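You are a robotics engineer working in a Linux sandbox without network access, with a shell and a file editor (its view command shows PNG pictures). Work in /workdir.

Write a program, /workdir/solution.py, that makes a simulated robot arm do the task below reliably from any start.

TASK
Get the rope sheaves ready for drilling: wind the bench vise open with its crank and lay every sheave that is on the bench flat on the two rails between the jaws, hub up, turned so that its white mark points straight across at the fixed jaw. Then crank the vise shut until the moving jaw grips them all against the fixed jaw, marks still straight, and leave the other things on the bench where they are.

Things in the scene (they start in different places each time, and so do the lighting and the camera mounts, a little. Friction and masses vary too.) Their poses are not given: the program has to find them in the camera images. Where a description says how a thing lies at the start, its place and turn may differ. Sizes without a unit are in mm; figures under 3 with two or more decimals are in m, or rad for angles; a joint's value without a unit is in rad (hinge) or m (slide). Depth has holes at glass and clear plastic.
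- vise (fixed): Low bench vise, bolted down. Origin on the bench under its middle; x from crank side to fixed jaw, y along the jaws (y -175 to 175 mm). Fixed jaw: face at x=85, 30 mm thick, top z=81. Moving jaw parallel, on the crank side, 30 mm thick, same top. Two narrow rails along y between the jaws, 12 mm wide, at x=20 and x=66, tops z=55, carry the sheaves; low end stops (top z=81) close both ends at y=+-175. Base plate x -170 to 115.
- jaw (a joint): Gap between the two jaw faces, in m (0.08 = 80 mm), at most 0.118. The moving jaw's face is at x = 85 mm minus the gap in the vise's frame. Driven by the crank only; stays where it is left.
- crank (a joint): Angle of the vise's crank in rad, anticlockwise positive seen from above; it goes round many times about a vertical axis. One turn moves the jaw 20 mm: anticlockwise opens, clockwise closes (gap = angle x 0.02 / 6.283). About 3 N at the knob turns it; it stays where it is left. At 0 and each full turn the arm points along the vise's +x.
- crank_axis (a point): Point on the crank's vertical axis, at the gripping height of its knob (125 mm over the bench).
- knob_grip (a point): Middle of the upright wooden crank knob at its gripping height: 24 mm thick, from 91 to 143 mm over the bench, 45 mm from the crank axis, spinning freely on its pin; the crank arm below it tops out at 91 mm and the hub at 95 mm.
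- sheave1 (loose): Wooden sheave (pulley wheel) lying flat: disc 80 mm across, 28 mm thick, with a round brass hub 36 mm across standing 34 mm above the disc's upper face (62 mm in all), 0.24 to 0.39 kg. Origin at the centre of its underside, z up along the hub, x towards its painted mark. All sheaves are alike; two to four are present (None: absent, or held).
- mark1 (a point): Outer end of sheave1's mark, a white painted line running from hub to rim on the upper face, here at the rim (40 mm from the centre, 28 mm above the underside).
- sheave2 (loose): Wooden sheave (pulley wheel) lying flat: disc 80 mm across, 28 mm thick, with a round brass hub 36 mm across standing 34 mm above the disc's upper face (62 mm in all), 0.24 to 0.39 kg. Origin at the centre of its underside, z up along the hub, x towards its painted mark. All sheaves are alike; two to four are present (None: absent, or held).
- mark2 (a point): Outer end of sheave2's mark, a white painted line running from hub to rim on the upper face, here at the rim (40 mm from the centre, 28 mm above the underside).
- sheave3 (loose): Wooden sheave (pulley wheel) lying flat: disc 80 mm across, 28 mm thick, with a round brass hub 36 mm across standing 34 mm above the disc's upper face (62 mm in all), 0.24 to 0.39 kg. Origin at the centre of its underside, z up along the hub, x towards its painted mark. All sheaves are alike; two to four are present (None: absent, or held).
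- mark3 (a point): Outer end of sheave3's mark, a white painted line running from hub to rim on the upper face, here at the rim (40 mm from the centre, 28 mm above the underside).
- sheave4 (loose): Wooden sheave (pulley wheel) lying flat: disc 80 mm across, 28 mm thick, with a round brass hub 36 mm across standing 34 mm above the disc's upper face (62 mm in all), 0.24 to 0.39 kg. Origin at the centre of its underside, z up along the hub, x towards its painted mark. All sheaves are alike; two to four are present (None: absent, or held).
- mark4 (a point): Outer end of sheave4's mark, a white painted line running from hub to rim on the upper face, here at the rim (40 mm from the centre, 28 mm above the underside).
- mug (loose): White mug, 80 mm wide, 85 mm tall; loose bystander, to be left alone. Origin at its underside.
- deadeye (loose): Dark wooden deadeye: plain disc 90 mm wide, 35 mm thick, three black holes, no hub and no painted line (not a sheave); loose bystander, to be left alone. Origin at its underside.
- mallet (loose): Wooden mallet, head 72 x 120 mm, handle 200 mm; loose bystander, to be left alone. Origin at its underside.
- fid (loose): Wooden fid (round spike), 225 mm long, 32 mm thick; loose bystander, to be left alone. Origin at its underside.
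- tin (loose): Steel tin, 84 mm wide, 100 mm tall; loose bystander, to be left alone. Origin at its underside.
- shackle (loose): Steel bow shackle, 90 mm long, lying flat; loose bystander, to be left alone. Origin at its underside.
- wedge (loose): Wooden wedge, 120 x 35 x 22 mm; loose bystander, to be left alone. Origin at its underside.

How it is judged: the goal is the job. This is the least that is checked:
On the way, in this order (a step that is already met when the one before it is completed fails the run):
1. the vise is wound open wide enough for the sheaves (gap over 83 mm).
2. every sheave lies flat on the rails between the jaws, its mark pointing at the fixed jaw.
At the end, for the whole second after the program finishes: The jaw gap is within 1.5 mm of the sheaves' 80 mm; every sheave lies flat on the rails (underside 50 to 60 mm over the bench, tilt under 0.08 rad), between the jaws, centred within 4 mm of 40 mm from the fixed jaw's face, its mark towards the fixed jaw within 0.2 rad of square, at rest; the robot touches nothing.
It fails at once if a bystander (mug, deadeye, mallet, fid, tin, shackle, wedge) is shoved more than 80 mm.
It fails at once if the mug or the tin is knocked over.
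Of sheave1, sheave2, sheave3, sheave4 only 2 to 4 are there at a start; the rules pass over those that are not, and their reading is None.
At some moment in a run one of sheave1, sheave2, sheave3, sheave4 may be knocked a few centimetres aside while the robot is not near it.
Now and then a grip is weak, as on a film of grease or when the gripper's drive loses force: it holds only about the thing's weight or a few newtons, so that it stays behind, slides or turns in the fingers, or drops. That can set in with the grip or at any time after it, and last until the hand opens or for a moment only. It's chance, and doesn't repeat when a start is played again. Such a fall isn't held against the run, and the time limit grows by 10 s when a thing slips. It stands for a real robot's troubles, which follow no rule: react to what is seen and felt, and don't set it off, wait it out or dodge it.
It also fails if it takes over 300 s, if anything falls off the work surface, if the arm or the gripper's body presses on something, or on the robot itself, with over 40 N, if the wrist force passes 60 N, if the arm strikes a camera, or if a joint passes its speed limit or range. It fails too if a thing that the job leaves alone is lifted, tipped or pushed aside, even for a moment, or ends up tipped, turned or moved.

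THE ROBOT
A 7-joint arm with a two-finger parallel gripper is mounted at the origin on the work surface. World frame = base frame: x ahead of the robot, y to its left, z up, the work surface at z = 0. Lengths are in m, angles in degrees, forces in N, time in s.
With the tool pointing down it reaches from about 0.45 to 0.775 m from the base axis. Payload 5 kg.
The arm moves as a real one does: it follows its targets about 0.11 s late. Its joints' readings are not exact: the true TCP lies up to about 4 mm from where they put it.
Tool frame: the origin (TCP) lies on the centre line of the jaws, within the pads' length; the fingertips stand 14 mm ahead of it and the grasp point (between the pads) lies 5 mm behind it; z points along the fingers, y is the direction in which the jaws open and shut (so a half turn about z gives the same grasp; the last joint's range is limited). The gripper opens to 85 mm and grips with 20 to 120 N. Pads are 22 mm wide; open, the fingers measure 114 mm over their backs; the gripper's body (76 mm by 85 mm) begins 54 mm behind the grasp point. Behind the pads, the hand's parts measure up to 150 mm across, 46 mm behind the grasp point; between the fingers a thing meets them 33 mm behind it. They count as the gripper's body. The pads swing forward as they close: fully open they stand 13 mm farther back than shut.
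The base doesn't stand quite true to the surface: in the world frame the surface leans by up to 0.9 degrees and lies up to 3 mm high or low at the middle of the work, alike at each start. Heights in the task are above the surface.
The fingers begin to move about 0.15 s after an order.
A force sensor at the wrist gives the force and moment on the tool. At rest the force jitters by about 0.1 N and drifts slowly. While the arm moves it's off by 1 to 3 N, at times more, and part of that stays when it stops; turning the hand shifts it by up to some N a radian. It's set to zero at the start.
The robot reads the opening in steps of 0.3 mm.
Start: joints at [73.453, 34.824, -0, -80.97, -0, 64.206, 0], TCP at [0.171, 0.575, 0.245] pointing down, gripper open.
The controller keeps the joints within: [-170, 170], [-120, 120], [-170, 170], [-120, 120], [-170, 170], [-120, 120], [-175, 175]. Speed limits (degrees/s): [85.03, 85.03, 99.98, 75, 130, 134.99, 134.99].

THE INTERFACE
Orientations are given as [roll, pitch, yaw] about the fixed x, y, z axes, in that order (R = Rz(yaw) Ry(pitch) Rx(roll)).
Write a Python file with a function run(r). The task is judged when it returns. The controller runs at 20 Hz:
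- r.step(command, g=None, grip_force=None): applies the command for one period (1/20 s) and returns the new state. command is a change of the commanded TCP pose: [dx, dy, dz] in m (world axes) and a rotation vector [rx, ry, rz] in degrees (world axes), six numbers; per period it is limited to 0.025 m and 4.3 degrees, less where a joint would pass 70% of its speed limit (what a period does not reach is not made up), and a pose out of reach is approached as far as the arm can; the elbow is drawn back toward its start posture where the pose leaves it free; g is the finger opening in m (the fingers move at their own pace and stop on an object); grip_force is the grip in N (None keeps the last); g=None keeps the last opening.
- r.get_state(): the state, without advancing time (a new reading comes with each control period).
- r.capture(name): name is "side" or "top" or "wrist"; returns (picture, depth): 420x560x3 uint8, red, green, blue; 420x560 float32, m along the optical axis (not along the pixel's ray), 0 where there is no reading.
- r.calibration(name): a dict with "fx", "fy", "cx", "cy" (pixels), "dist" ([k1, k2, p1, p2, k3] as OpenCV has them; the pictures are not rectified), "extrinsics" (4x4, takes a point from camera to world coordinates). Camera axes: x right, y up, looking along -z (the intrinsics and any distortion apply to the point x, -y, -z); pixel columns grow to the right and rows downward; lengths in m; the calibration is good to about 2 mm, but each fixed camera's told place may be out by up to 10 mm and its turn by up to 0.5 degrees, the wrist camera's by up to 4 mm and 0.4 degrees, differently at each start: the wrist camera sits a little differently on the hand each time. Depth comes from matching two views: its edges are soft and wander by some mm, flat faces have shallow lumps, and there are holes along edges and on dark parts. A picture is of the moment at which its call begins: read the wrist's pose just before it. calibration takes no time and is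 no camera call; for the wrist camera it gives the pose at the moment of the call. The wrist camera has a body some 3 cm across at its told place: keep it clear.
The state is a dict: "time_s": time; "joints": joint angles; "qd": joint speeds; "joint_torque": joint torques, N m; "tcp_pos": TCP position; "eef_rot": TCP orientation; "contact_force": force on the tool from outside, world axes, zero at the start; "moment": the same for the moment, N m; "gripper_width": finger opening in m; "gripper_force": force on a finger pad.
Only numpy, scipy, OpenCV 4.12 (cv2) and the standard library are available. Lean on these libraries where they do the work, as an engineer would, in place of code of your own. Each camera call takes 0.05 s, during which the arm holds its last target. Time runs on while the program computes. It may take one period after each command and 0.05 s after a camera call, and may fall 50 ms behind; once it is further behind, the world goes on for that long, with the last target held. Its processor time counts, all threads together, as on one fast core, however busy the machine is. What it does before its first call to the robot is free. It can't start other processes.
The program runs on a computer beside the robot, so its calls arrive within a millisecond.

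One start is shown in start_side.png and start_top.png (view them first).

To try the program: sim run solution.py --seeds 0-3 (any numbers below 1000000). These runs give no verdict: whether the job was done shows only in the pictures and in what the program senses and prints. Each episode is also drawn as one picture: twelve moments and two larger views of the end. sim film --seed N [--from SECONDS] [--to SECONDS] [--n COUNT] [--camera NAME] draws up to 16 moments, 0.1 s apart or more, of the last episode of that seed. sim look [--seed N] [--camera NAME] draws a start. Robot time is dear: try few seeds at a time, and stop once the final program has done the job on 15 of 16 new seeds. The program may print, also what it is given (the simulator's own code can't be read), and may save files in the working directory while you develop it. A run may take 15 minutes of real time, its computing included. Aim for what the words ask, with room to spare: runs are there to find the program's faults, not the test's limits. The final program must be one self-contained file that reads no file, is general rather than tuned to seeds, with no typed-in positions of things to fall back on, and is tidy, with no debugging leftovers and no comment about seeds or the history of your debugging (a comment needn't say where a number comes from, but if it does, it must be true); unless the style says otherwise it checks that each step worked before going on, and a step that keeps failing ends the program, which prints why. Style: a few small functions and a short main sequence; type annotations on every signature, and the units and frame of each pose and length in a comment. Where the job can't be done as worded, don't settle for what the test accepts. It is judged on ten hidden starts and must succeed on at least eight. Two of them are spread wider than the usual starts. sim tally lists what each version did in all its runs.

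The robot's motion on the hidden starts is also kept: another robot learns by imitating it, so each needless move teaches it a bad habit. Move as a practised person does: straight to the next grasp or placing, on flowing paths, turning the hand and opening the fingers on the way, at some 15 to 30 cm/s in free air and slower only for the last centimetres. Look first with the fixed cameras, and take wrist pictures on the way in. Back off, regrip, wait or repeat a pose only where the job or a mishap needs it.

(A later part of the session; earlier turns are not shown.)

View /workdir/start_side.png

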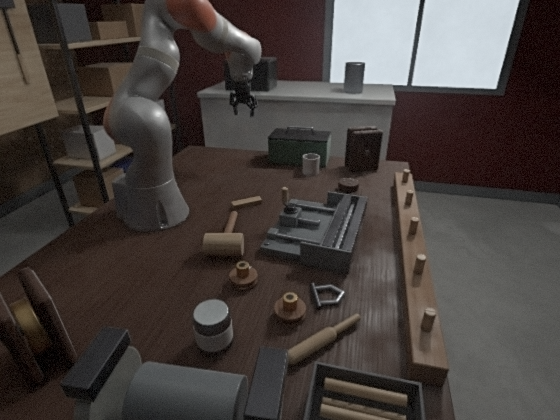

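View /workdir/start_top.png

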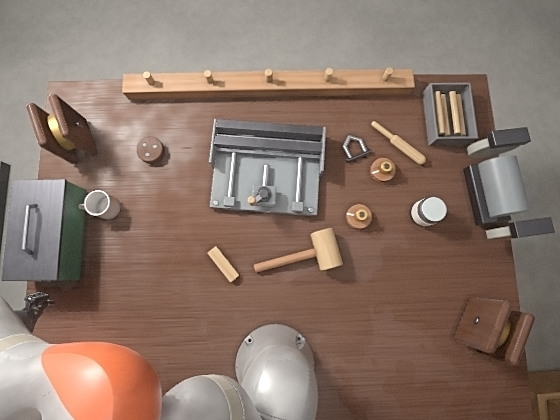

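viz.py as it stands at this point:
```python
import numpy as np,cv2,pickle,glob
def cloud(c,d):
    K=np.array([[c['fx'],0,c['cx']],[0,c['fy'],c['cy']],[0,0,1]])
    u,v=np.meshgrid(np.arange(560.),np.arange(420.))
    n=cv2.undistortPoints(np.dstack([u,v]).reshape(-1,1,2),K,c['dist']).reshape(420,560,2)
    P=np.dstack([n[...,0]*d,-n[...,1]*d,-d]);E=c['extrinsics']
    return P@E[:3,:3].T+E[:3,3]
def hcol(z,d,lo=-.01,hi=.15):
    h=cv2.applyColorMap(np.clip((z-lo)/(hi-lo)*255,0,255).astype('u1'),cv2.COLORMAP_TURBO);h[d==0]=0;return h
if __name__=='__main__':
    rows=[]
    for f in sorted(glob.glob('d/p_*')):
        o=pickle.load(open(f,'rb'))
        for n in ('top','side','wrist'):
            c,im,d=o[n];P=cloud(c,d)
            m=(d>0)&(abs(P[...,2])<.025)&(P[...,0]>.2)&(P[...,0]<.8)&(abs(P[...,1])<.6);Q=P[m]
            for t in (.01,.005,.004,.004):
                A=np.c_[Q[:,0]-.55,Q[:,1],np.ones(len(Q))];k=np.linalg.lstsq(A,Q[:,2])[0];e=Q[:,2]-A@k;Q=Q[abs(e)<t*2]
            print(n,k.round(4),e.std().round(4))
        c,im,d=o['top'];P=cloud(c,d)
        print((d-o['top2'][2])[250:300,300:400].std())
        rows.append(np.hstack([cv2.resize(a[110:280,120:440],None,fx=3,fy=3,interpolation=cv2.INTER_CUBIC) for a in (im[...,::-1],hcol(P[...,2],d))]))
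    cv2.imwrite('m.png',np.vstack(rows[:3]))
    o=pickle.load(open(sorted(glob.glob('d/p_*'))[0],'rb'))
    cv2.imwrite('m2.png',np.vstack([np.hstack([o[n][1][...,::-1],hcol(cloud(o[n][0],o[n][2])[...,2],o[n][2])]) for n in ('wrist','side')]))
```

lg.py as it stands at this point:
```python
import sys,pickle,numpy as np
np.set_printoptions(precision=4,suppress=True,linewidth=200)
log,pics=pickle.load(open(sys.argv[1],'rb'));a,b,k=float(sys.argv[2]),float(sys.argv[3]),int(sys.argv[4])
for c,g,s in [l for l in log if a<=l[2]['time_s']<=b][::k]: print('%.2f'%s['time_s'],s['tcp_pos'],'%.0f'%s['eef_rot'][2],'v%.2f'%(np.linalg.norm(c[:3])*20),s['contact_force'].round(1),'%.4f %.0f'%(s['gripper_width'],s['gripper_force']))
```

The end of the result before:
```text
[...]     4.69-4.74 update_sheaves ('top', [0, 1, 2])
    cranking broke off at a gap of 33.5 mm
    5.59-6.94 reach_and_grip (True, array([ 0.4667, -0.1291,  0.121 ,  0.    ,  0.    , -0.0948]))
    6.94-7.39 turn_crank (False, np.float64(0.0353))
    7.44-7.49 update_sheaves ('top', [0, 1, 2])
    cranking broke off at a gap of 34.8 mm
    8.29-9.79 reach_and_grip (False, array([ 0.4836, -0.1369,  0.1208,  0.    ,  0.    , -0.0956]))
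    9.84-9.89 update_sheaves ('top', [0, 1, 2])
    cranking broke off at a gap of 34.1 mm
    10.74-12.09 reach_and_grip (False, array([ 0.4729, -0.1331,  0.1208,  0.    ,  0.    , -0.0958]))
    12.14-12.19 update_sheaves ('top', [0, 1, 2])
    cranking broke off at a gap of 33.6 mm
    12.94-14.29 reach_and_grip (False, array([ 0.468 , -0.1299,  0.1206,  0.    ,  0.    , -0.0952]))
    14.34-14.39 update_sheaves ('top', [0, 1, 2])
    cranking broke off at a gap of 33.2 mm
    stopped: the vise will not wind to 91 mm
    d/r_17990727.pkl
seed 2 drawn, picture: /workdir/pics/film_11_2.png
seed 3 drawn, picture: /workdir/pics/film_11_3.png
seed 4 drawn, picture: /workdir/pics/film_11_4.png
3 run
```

```bash
cd /workdir; cat > pv.py <<'E'
import sys
from viz import *
log,pics=pickle.load(open(sys.argv[1],'rb'));a,b=float(sys.argv[2]),float(sys.argv[3]);I=[]
for n,s,c,im,d in pics:
    if a<=s['time_s']<=b and n=='wrist':
        im=im[...,::-1].copy();cv2.putText(im,'%.2f'%s['time_s'],(5,20),0,.7,(0,255,255),2);I.append(im)
        if len(sys.argv)>5:I.append(hcol(cloud(c,d)[...,2],d,0,.17))
I=I[:12];I+=[I[0]*0]*(-len(I)%4)
cv2.imwrite(sys.argv[4],np.vstack([np.hstack(I[i:i+4]) for i in range(0,len(I),4)]))
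E
python3 pv.py d/r_18019500.pkl 15 34 m.png; python3 pv.py d/r_17990727.pkl 1 8.4 m2.png d
python3 lg.py d/r_18019500.pkl 3.6 4.9 1; echo; python3 lg.py d/r_18019500.pkl 6.6 9.9 3; echo;python3 lg.py d/r_18019500.pkl 17.4 18.7 1; echo; python3 lg.py d/r_18019500.pkl 20.3 22.2 2; echo;python3 lg.py d/r_18019500.pkl 28.2 29 1; echo;python3 lg.py d/r_18019500.pkl 30.7 32.7 2; echo; python3 lg.py d/r_17990727.pkl 4.1 4.9 1;  python3 lg.py d/r_17990727.pkl 6.5 7.5 1
```

View /workdir/m.png

View /workdir/m2.png

```text
3.62 [0.4556 0.069  0.1214] 1 v0.00 [ 0.1 -0.7 -0.3] 0.0373 0
3.67 [0.4556 0.069  0.1214] 1 v0.00 [ 0.1 -0.7 -0.2] 0.0298 0
3.73 [0.4556 0.0688 0.1214] 1 v0.00 [ -2.6 -12.5  10.3] 0.0227 48
3.77 [0.4556 0.0686 0.1214] 1 v0.00 [-2.3 -6.9  9. ] 0.0227 50
3.83 [0.4556 0.0687 0.1215] 1 v0.01 [-1.9 -7.8  8.6] 0.0227 50
3.88 [0.4554 0.0687 0.1215] 1 v0.03 [ 0.7 -9.1  7.7] 0.0227 49
3.92 [0.4547 0.0689 0.1215] 1 v0.04 [ 1.3 -8.9  5.6] 0.0227 49
3.98 [0.4534 0.0693 0.1216] 1 v0.05 [ 1.5 -9.7  2.4] 0.0227 49
4.03 [0.4514 0.0698 0.1217] 1 v0.07 [  2.2 -10.3  -0.8] 0.0227 49
4.08 [0.4487 0.0704 0.1217] 1 v0.08 [  2.2 -11.3  -3.1] 0.0227 49
4.12 [0.4453 0.0708 0.1217] 1 v0.10 [  3.4 -12.4  -4.9] 0.0227 49
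4.17 [0.4412 0.0711 0.1218] 1 v0.11 [  4.7 -13.7  -6.7] 0.0227 49
4.22 [0.4365 0.0709 0.1218] 1 v0.12 [  6.7 -15.2  -7.6] 0.0227 49
4.28 [0.4312 0.0702 0.1218] 1 v0.14 [  8.7 -15.9  -8.5] 0.0227 49
4.33 [0.4255 0.0685 0.1218] 1 v0.15 [ 11.1 -17.  -10.5] 0.0227 49
4.38 [0.4194 0.0658 0.1218] 1 v0.15 [ 12.9 -15.2 -10.6] 0.0227 49
4.42 [0.4134 0.062  0.1218] 1 v0.15 [ 14.  -11.7 -10.2] 0.0227 49
4.47 [0.4081 0.0571 0.1219] 1 v0.15 [12.3 -7.8 -8.5] 0.0227 49
4.53 [0.4045 0.0517 0.122 ] 1 v0.15 [ 2.1  2.6 -4.2] 0.0227 50
4.58 [0.402  0.0459 0.1221] 1 v0.15 [-15.8  13.    5.1] 0.0227 51
4.62 [0.4003 0.0396 0.1221] 1 v0.15 [-33.3  16.1  15.3] 0.0227 52
4.67 [0.3989 0.0328 0.1222] 1 v0.00 [-42.8   9.1  21.9] 0.0227 53
4.78 [0.3984 0.0262 0.1223] 1 v0.00 [-43.7   2.2  22.1] 0.0227 53
4.83 [0.4008 0.0253 0.1226] 1 v0.00 [ 3.5 -0.6 -0.4] 0.0284 0
4.88 [0.4021 0.025  0.1228] 1 v0.00 [ 0.7 -0.4 -0.1] 0.0359 0

6.62 [0.4054 0.0258 0.1232] 1 v0.00 [ 0.  -0.6 -0.2] 0.0298 0
6.78 [0.4055 0.0258 0.1233] 1 v0.00 [-0.8  0.6  6.1] 0.0207 48
6.92 [0.4055 0.0249 0.1234] 1 v0.04 [-0.6  3.   5.6] 0.0207 48
7.08 [0.406  0.0188 0.1235] 1 v0.08 [-1.2  3.   4.8] 0.0207 48
7.22 [0.4095 0.0072 0.1236] 1 v0.12 [-2.8  2.9  5.7] 0.0207 48
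7.38 [ 0.4201 -0.0075  0.1237] 1 v0.15 [-5.9 -0.2  8.2] 0.0207 47
7.53 [ 0.4394 -0.0178  0.1238] 1 v0.15 [-4.5 -4.4  7.6] 0.0207 47
7.67 [ 0.4617 -0.0179  0.1238] 1 v0.15 [-3.3 -7.   7.4] 0.0207 48
7.83 [ 0.4812 -0.0073  0.1237] 1 v0.15 [-1.5 -6.6  6.1] 0.0207 48
7.97 [0.4934 0.0114 0.1236] 1 v0.15 [-0.1 -5.   5. ] 0.0207 48
8.12 [0.4951 0.0338 0.1235] 1 v0.15 [ 1.3 -5.3  3.1] 0.0207 48
8.28 [0.4857 0.0541 0.1232] 1 v0.15 [-0.5 -5.3 -0.2] 0.0207 48
8.43 [0.468  0.0675 0.1231] 1 v0.15 [ 1.5 -9.2 -2.2] 0.0207 48
8.57 [0.4462 0.0707 0.1231] 1 v0.15 [ 5.7 -8.4 -3.9] 0.0207 49
8.72 [0.4254 0.0632 0.1231] 1 v0.15 [ 7.1 -2.5 -3.4] 0.0207 49
8.88 [0.4106 0.0468 0.1231] 1 v0.15 [3.8 1.6 2. ] 0.0207 49
9.03 [0.4053 0.0254 0.1233] 1 v0.15 [2.5 4.1 6.7] 0.0207 49
9.18 [0.4107 0.0041 0.1235] 1 v0.15 [-0.1  3.6  9.7] 0.0207 49
9.32 [ 0.4255 -0.0121  0.1236] 1 v0.15 [-3.2  1.9  8.4] 0.0207 49
9.47 [ 0.4463 -0.0194  0.1237] 1 v0.15 [-4.4 -0.8  9.5] 0.0207 49
9.62 [ 0.4682 -0.0159  0.1237] 1 v0.15 [-3.8 -3.4  8.2] 0.0207 49
9.78 [ 0.4858 -0.0024  0.1237] 1 v0.15 [-1.1 -5.   5.6] 0.0207 49

17.43 [ 0.5371 -0.1249  0.1667] 4 v0.28 [-0.5 -1.2 -3.6] 0.0347 28
17.48 [ 0.5457 -0.1139  0.166 ] 5 v0.28 [ 0.2 -0.9 -3.5] 0.0347 28
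17.52 [ 0.5542 -0.1028  0.1654] 6 v0.28 [-0.7 -0.8 -3.5] 0.0347 28
17.57 [ 0.5627 -0.0919  0.1647] 6 v0.28 [-0.7  0.  -2.8] 0.0347 28
17.62 [ 0.5713 -0.0808  0.1641] 7 v0.27 [-0.6 -0.5 -3.1] 0.0347 28
17.68 [ 0.5797 -0.07    0.1634] 8 v0.23 [ 1.2 -0.9 -2.5] 0.0347 28
17.73 [ 0.5874 -0.06    0.1628] 8 v0.20 [ 2.5  0.5 -1.9] 0.0347 28
17.77 [ 0.5943 -0.0509  0.1623] 9 v0.16 [ 2.2  1.6 -2.9] 0.0347 28
17.82 [ 0.6002 -0.0433  0.1618] 9 v0.13 [ 0.1  2.1 -3.5] 0.0347 28
17.93 [ 0.6078 -0.0332  0.1611] 10 v0.13 [ 0.2  0.5 -2.2] 0.0347 28
17.98 [ 0.6105 -0.0305  0.16  ] 10 v0.14 [-0.6 -1.  -1.2] 0.0347 28
18.02 [ 0.614  -0.0274  0.1573] 10 v0.13 [ 0.3 -0.3 -0.6] 0.0347 28
18.07 [ 0.6174 -0.0251  0.153 ] 10 v0.10 [ 0.5  1.  -2.5] 0.0347 28
18.12 [ 0.62   -0.0239  0.148 ] 11 v0.07 [ 0.6 -0.3 -3.6] 0.0347 28
18.18 [ 0.6218 -0.0235  0.1437] 10 v0.07 [ 1.8 -1.1 -3.4] 0.0347 28
18.23 [ 0.6227 -0.0235  0.1398] 10 v0.07 [ 1.2 -0.6 -2.9] 0.0347 28
18.27 [ 0.6232 -0.0235  0.1363] 10 v0.07 [ 0.5 -0.2 -2.9] 0.0347 28
18.32 [ 0.6233 -0.0235  0.1328] 10 v0.07 [ 0.6 -0.1 -2.2] 0.0347 28
18.38 [ 0.6234 -0.0235  0.1295] 10 v0.07 [-3.8  0.8 11.9] 0.0347 28
18.43 [ 0.6235 -0.0235  0.1263] 10 v0.00 [-4.2  0.3  8.2] 0.0342 26
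18.52 [ 0.6234 -0.0236  0.1231] 10 v0.00 [-3.9 -0.2  7.3] 0.0333 27
18.57 [ 0.6235 -0.0236  0.1227] 10 v0.00 [ 0.3 -0.5 -0.3] 0.0390 0
18.62 [ 0.6235 -0.0236  0.1226] 10 v0.00 [ 0.2 -0.6 -0.1] 0.0465 0
18.68 [ 0.6235 -0.0236  0.1227] 10 v0.05 [ 0.1 -0.5 -1. ] 0.0540 0

20.32 [ 0.6062 -0.0253  0.1262] 8 v0.07 [ 0.  -0.2 -0.7] 0.0580 0
20.43 [ 0.6088 -0.0253  0.119 ] 8 v0.00 [ 0.3 -1.  -1.6] 0.0580 0
20.52 [ 0.6095 -0.0254  0.1168] 8 v0.00 [ 0.3 -0.5 -0.1] 0.0580 0
20.62 [ 0.6097 -0.0254  0.1166] 8 v0.00 [ 0.2 -0.6 -0.3] 0.0448 0
20.73 [ 0.6098 -0.0255  0.1167] 8 v0.00 [-1.5 -1.   3.5] 0.0350 27
20.82 [ 0.6097 -0.0254  0.1167] 8 v0.02 [-1.1 -1.1  2. ] 0.0350 28
20.93 [ 0.6094 -0.0254  0.1178] 8 v0.05 [-0.1 -0.7 -3.5] 0.0350 28
21.02 [ 0.6094 -0.0253  0.1223] 8 v0.09 [-1.4 -0.3 -4.3] 0.0350 28
21.12 [ 0.6097 -0.0252  0.1303] 8 v0.10 [-0.1 -0.1 -3.1] 0.0350 28
21.23 [ 0.6101 -0.0251  0.1402] 8 v0.08 [ 0.6 -0.  -2.4] 0.0350 28
21.32 [ 0.6103 -0.0251  0.1491] 7 v0.06 [ 0.2  0.1 -3.1] 0.0350 28
21.48 [ 0.6126 -0.0252  0.1571] 9 v0.04 [ 0.5  0.  -1.4] 0.0350 28
21.57 [ 0.6148 -0.0252  0.1568] 10 v0.09 [-0.3 -0.4 -0.9] 0.0350 28
21.68 [ 0.6188 -0.0249  0.1505] 11 v0.10 [ 0.9 -0.7 -1.7] 0.0350 28
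21.77 [ 0.621  -0.0243  0.1414] 11 v0.07 [ 0.6  0.2 -3.5] 0.0350 28
21.88 [ 0.6217 -0.0243  0.1341] 11 v0.07 [ 0.8 -0.4 -2.7] 0.0350 28
21.98 [ 0.6218 -0.0243  0.1271] 11 v0.07 [-2.7 -0.  10.9] 0.0350 29
22.12 [ 0.6218 -0.0243  0.121 ] 11 v0.00 [-5.2  0.7 10.7] 0.0347 27

28.23 [0.6082 0.0916 0.1577] -35 v0.09 [ 0.3 -2.1 -3.4] 0.0350 28
28.27 [0.6095 0.0893 0.1568] -36 v0.10 [-0.1 -0.6 -2. ] 0.0350 28
28.32 [0.6107 0.0868 0.1545] -38 v0.10 [ 0.3 -1.  -1.3] 0.0350 28
28.38 [0.6115 0.0847 0.1508] -39 v0.09 [ 0.5 -2.3 -2. ] 0.0350 28
28.43 [0.6115 0.0837 0.1464] -39 v0.06 [ 1.1 -1.8 -3. ] 0.0350 28
28.48 [0.6109 0.0838 0.1424] -39 v0.07 [-0.5 -0.8 -3.7] 0.0350 28
28.52 [0.6105 0.0842 0.1389] -39 v0.07 [-0.1  0.1 -3.6] 0.0350 28
28.57 [0.6103 0.0843 0.1355] -39 v0.07 [ 0.2 -0.5 -3.6] 0.0350 28
28.62 [0.6102 0.0844 0.132 ] -38 v0.07 [ 0.  -1.  -3.6] 0.0350 28
28.68 [0.6103 0.0845 0.1289] -38 v0.07 [-4.8 -1.4 20.4] 0.0350 33
28.73 [0.6105 0.0845 0.1259] -38 v0.00 [-11.4  -2.1  40.7] 0.0350 49
28.82 [0.6105 0.0846 0.1239] -38 v0.00 [-19.4  -2.5  62.8] 0.0350 63
28.88 [0.6104 0.0845 0.1228] -38 v0.00 [-1.1 -0.9 -1.5] 0.0410 1
28.93 [0.61   0.0844 0.122 ] -38 v0.00 [-1.2 -1.5 -1.6] 0.0485 1
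28.98 [0.61   0.0845 0.1219] -38 v0.05 [ 0.  -0.9 -1. ] 0.0557 0

30.73 [0.612  0.0831 0.1187] -29 v0.00 [ 0.5 -1.1 -0.8] 0.0580 0
30.82 [0.6129 0.0831 0.1165] -29 v0.00 [ 0.1 -0.7 -0. ] 0.0580 0
30.93 [0.613  0.0831 0.1163] -29 v0.00 [-3.  -3.9  4.8] 0.0448 3
31.02 [0.6131 0.083  0.1163] -29 v0.00 [-2.4 -1.4  2.3] 0.0347 27
31.12 [0.613  0.0831 0.1163] -29 v0.02 [-2.  -1.1  1.1] 0.0347 28
31.23 [0.6128 0.0831 0.1173] -29 v0.05 [-1.  -0.6 -4.3] 0.0347 28
31.32 [0.6127 0.0832 0.121 ] -29 v0.08 [-0.5 -1.5 -4.3] 0.0347 28
31.43 [0.613  0.0832 0.1277] -28 v0.09 [-0.2 -1.  -3.2] 0.0347 28
31.52 [0.6134 0.0834 0.1361] -28 v0.08 [ 0.3  0.7 -3.2] 0.0347 28
31.62 [0.6136 0.0834 0.1444] -27 v0.06 [ 0.6 -0.4 -2.6] 0.0347 28
31.73 [0.6137 0.0834 0.1509] -27 v0.04 [ 1.1 -1.  -2.6] 0.0347 28
31.88 [0.6134 0.0832 0.1564] -30 v0.02 [ 0.1 -0.4 -2.9] 0.0347 28
31.98 [0.6138 0.0824 0.1555] -33 v0.09 [-0.4 -0.9 -1.5] 0.0347 28
32.08 [0.616  0.0805 0.1485] -36 v0.10 [ 0.4 -1.2 -2.7] 0.0347 28
32.17 [0.6182 0.0783 0.1394] -37 v0.07 [-0.3 -1.3 -3.6] 0.0347 28
32.27 [0.619  0.0775 0.1323] -37 v0.07 [ 0.6 -0.8 -3.1] 0.0347 28
32.38 [0.6192 0.0774 0.1254] -37 v0.07 [-2.6 -2.8 16.8] 0.0347 30
32.52 [0.6195 0.0773 0.1197] -37 v0.00 [-10.3  -2.5  33.8] 0.0347 37
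32.62 [0.6192 0.0771 0.1189] -37 v0.00 [-4.7 -3.5  7.9] 0.0479 4

4.14 [ 0.4847 -0.1277  0.1214] -6 v0.00 [ 0.2  1.5 -0.2] 0.0580 0
4.19 [ 0.4847 -0.1277  0.1213] -6 v0.00 [ 0.2  1.3 -0.2] 0.0522 0
4.24 [ 0.4848 -0.1277  0.1213] -6 v0.00 [ 0.2  1.5 -0.1] 0.0448 0
4.29 [ 0.4848 -0.1277  0.1213] -6 v0.00 [ 0.3  1.5 -0.1] 0.0373 0
4.34 [ 0.485  -0.128   0.1214] -6 v0.00 [ 1.4 -5.6  6.9] 0.0298 3
4.39 [ 0.4851 -0.1281  0.1215] -6 v0.00 [ 2.3 -2.   4.3] 0.0224 2
4.44 [ 0.4851 -0.128   0.1215] -6 v0.00 [ 2.8 -0.6  3.5] 0.0146 2
4.49 [ 0.4851 -0.1279  0.1215] -6 v0.00 [3.1 0.4 2.7] 0.0072 1
4.54 [ 0.4851 -0.1278  0.1214] -6 v0.00 [ 3.6  1.6 -0.3] 0.0009 2
4.59 [ 0.4851 -0.1277  0.1214] -6 v0.00 [3.5 1.5 0.2] 0.0000 2
4.64 [ 0.4851 -0.1277  0.1214] -6 v0.00 [3.4 1.4 0.3] 0.0000 2
4.69 [ 0.4851 -0.1277  0.1214] -6 v0.00 [3.5 1.5 0.3] 0.0000 2
4.79 [ 0.485  -0.1277  0.1213] -6 v0.00 [3.5 1.4 0.3] 0.0000 2
4.84 [ 0.485  -0.1277  0.1214] -6 v0.00 [0.8 1.6 0.5] 0.0060 0
4.89 [ 0.4848 -0.1277  0.1213] -6 v0.00 [0.2 1.8 0. ] 0.0135 0
6.54 [ 0.4739 -0.1236  0.1217] -5 v0.00 [ 0.5  1.8 -0.5] 0.0580 0
6.59 [ 0.4739 -0.1236  0.1213] -5 v0.00 [ 0.   1.7 -0.2] 0.0580 0
6.64 [ 0.474  -0.1236  0.1212] -5 v0.00 [ 0.3  1.7 -0.1] 0.0522 0
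6.69 [ 0.474  -0.1237  0.1212] -5 v0.00 [ 0.3  1.6 -0.1] 0.0448 0
6.74 [ 0.474  -0.1237  0.1211] -5 v0.00 [0.2 1.7 0.1] 0.0373 0
6.79 [ 0.4741 -0.1237  0.1212] -5 v0.00 [-0.6  0.   1.9] 0.0298 2
6.84 [ 0.4742 -0.1239  0.1213] -5 v0.00 [ 1.5 -2.8  4.6] 0.0224 2
6.89 [ 0.4742 -0.124   0.1213] -5 v0.00 [-1.  -2.3  9.9] 0.0195 45
6.94 [ 0.4742 -0.124   0.1214] -5 v0.00 [-1.  -2.4  9.1] 0.0195 45
6.99 [ 0.4742 -0.124   0.1214] -5 v0.01 [-1.2 -2.2  9.1] 0.0195 45
7.04 [ 0.4743 -0.1241  0.1214] -5 v0.03 [-3.9 -0.3  9.9] 0.0195 45
7.09 [ 0.4747 -0.1244  0.1213] -5 v0.04 [-6.4 -0.2 10.4] 0.0195 44
7.14 [ 0.4758 -0.1252  0.1214] -5 v0.05 [-7.8 -2.1  9.8] 0.0195 44
7.19 [ 0.4774 -0.1263  0.1215] -5 v0.07 [-10.1  -5.3   9.3] 0.0195 43
7.24 [ 0.4796 -0.1277  0.1215] -5 v0.08 [-12.7  -9.2   9. ] 0.0195 43
7.29 [ 0.4826 -0.1294  0.1216] -5 v0.09 [-14.2 -14.7   9.4] 0.0195 43
7.34 [ 0.4863 -0.1311  0.1217] -6 v0.11 [-15.4 -21.    9.1] 0.0195 43
7.39 [ 0.4909 -0.1327  0.1219] -6 v0.12 [-14.4 -27.2   8.8] 0.0195 43
7.44 [ 0.4963 -0.1338  0.122 ] -6 v0.00 [-10.4 -32.5   8.1] 0.0192 43
```

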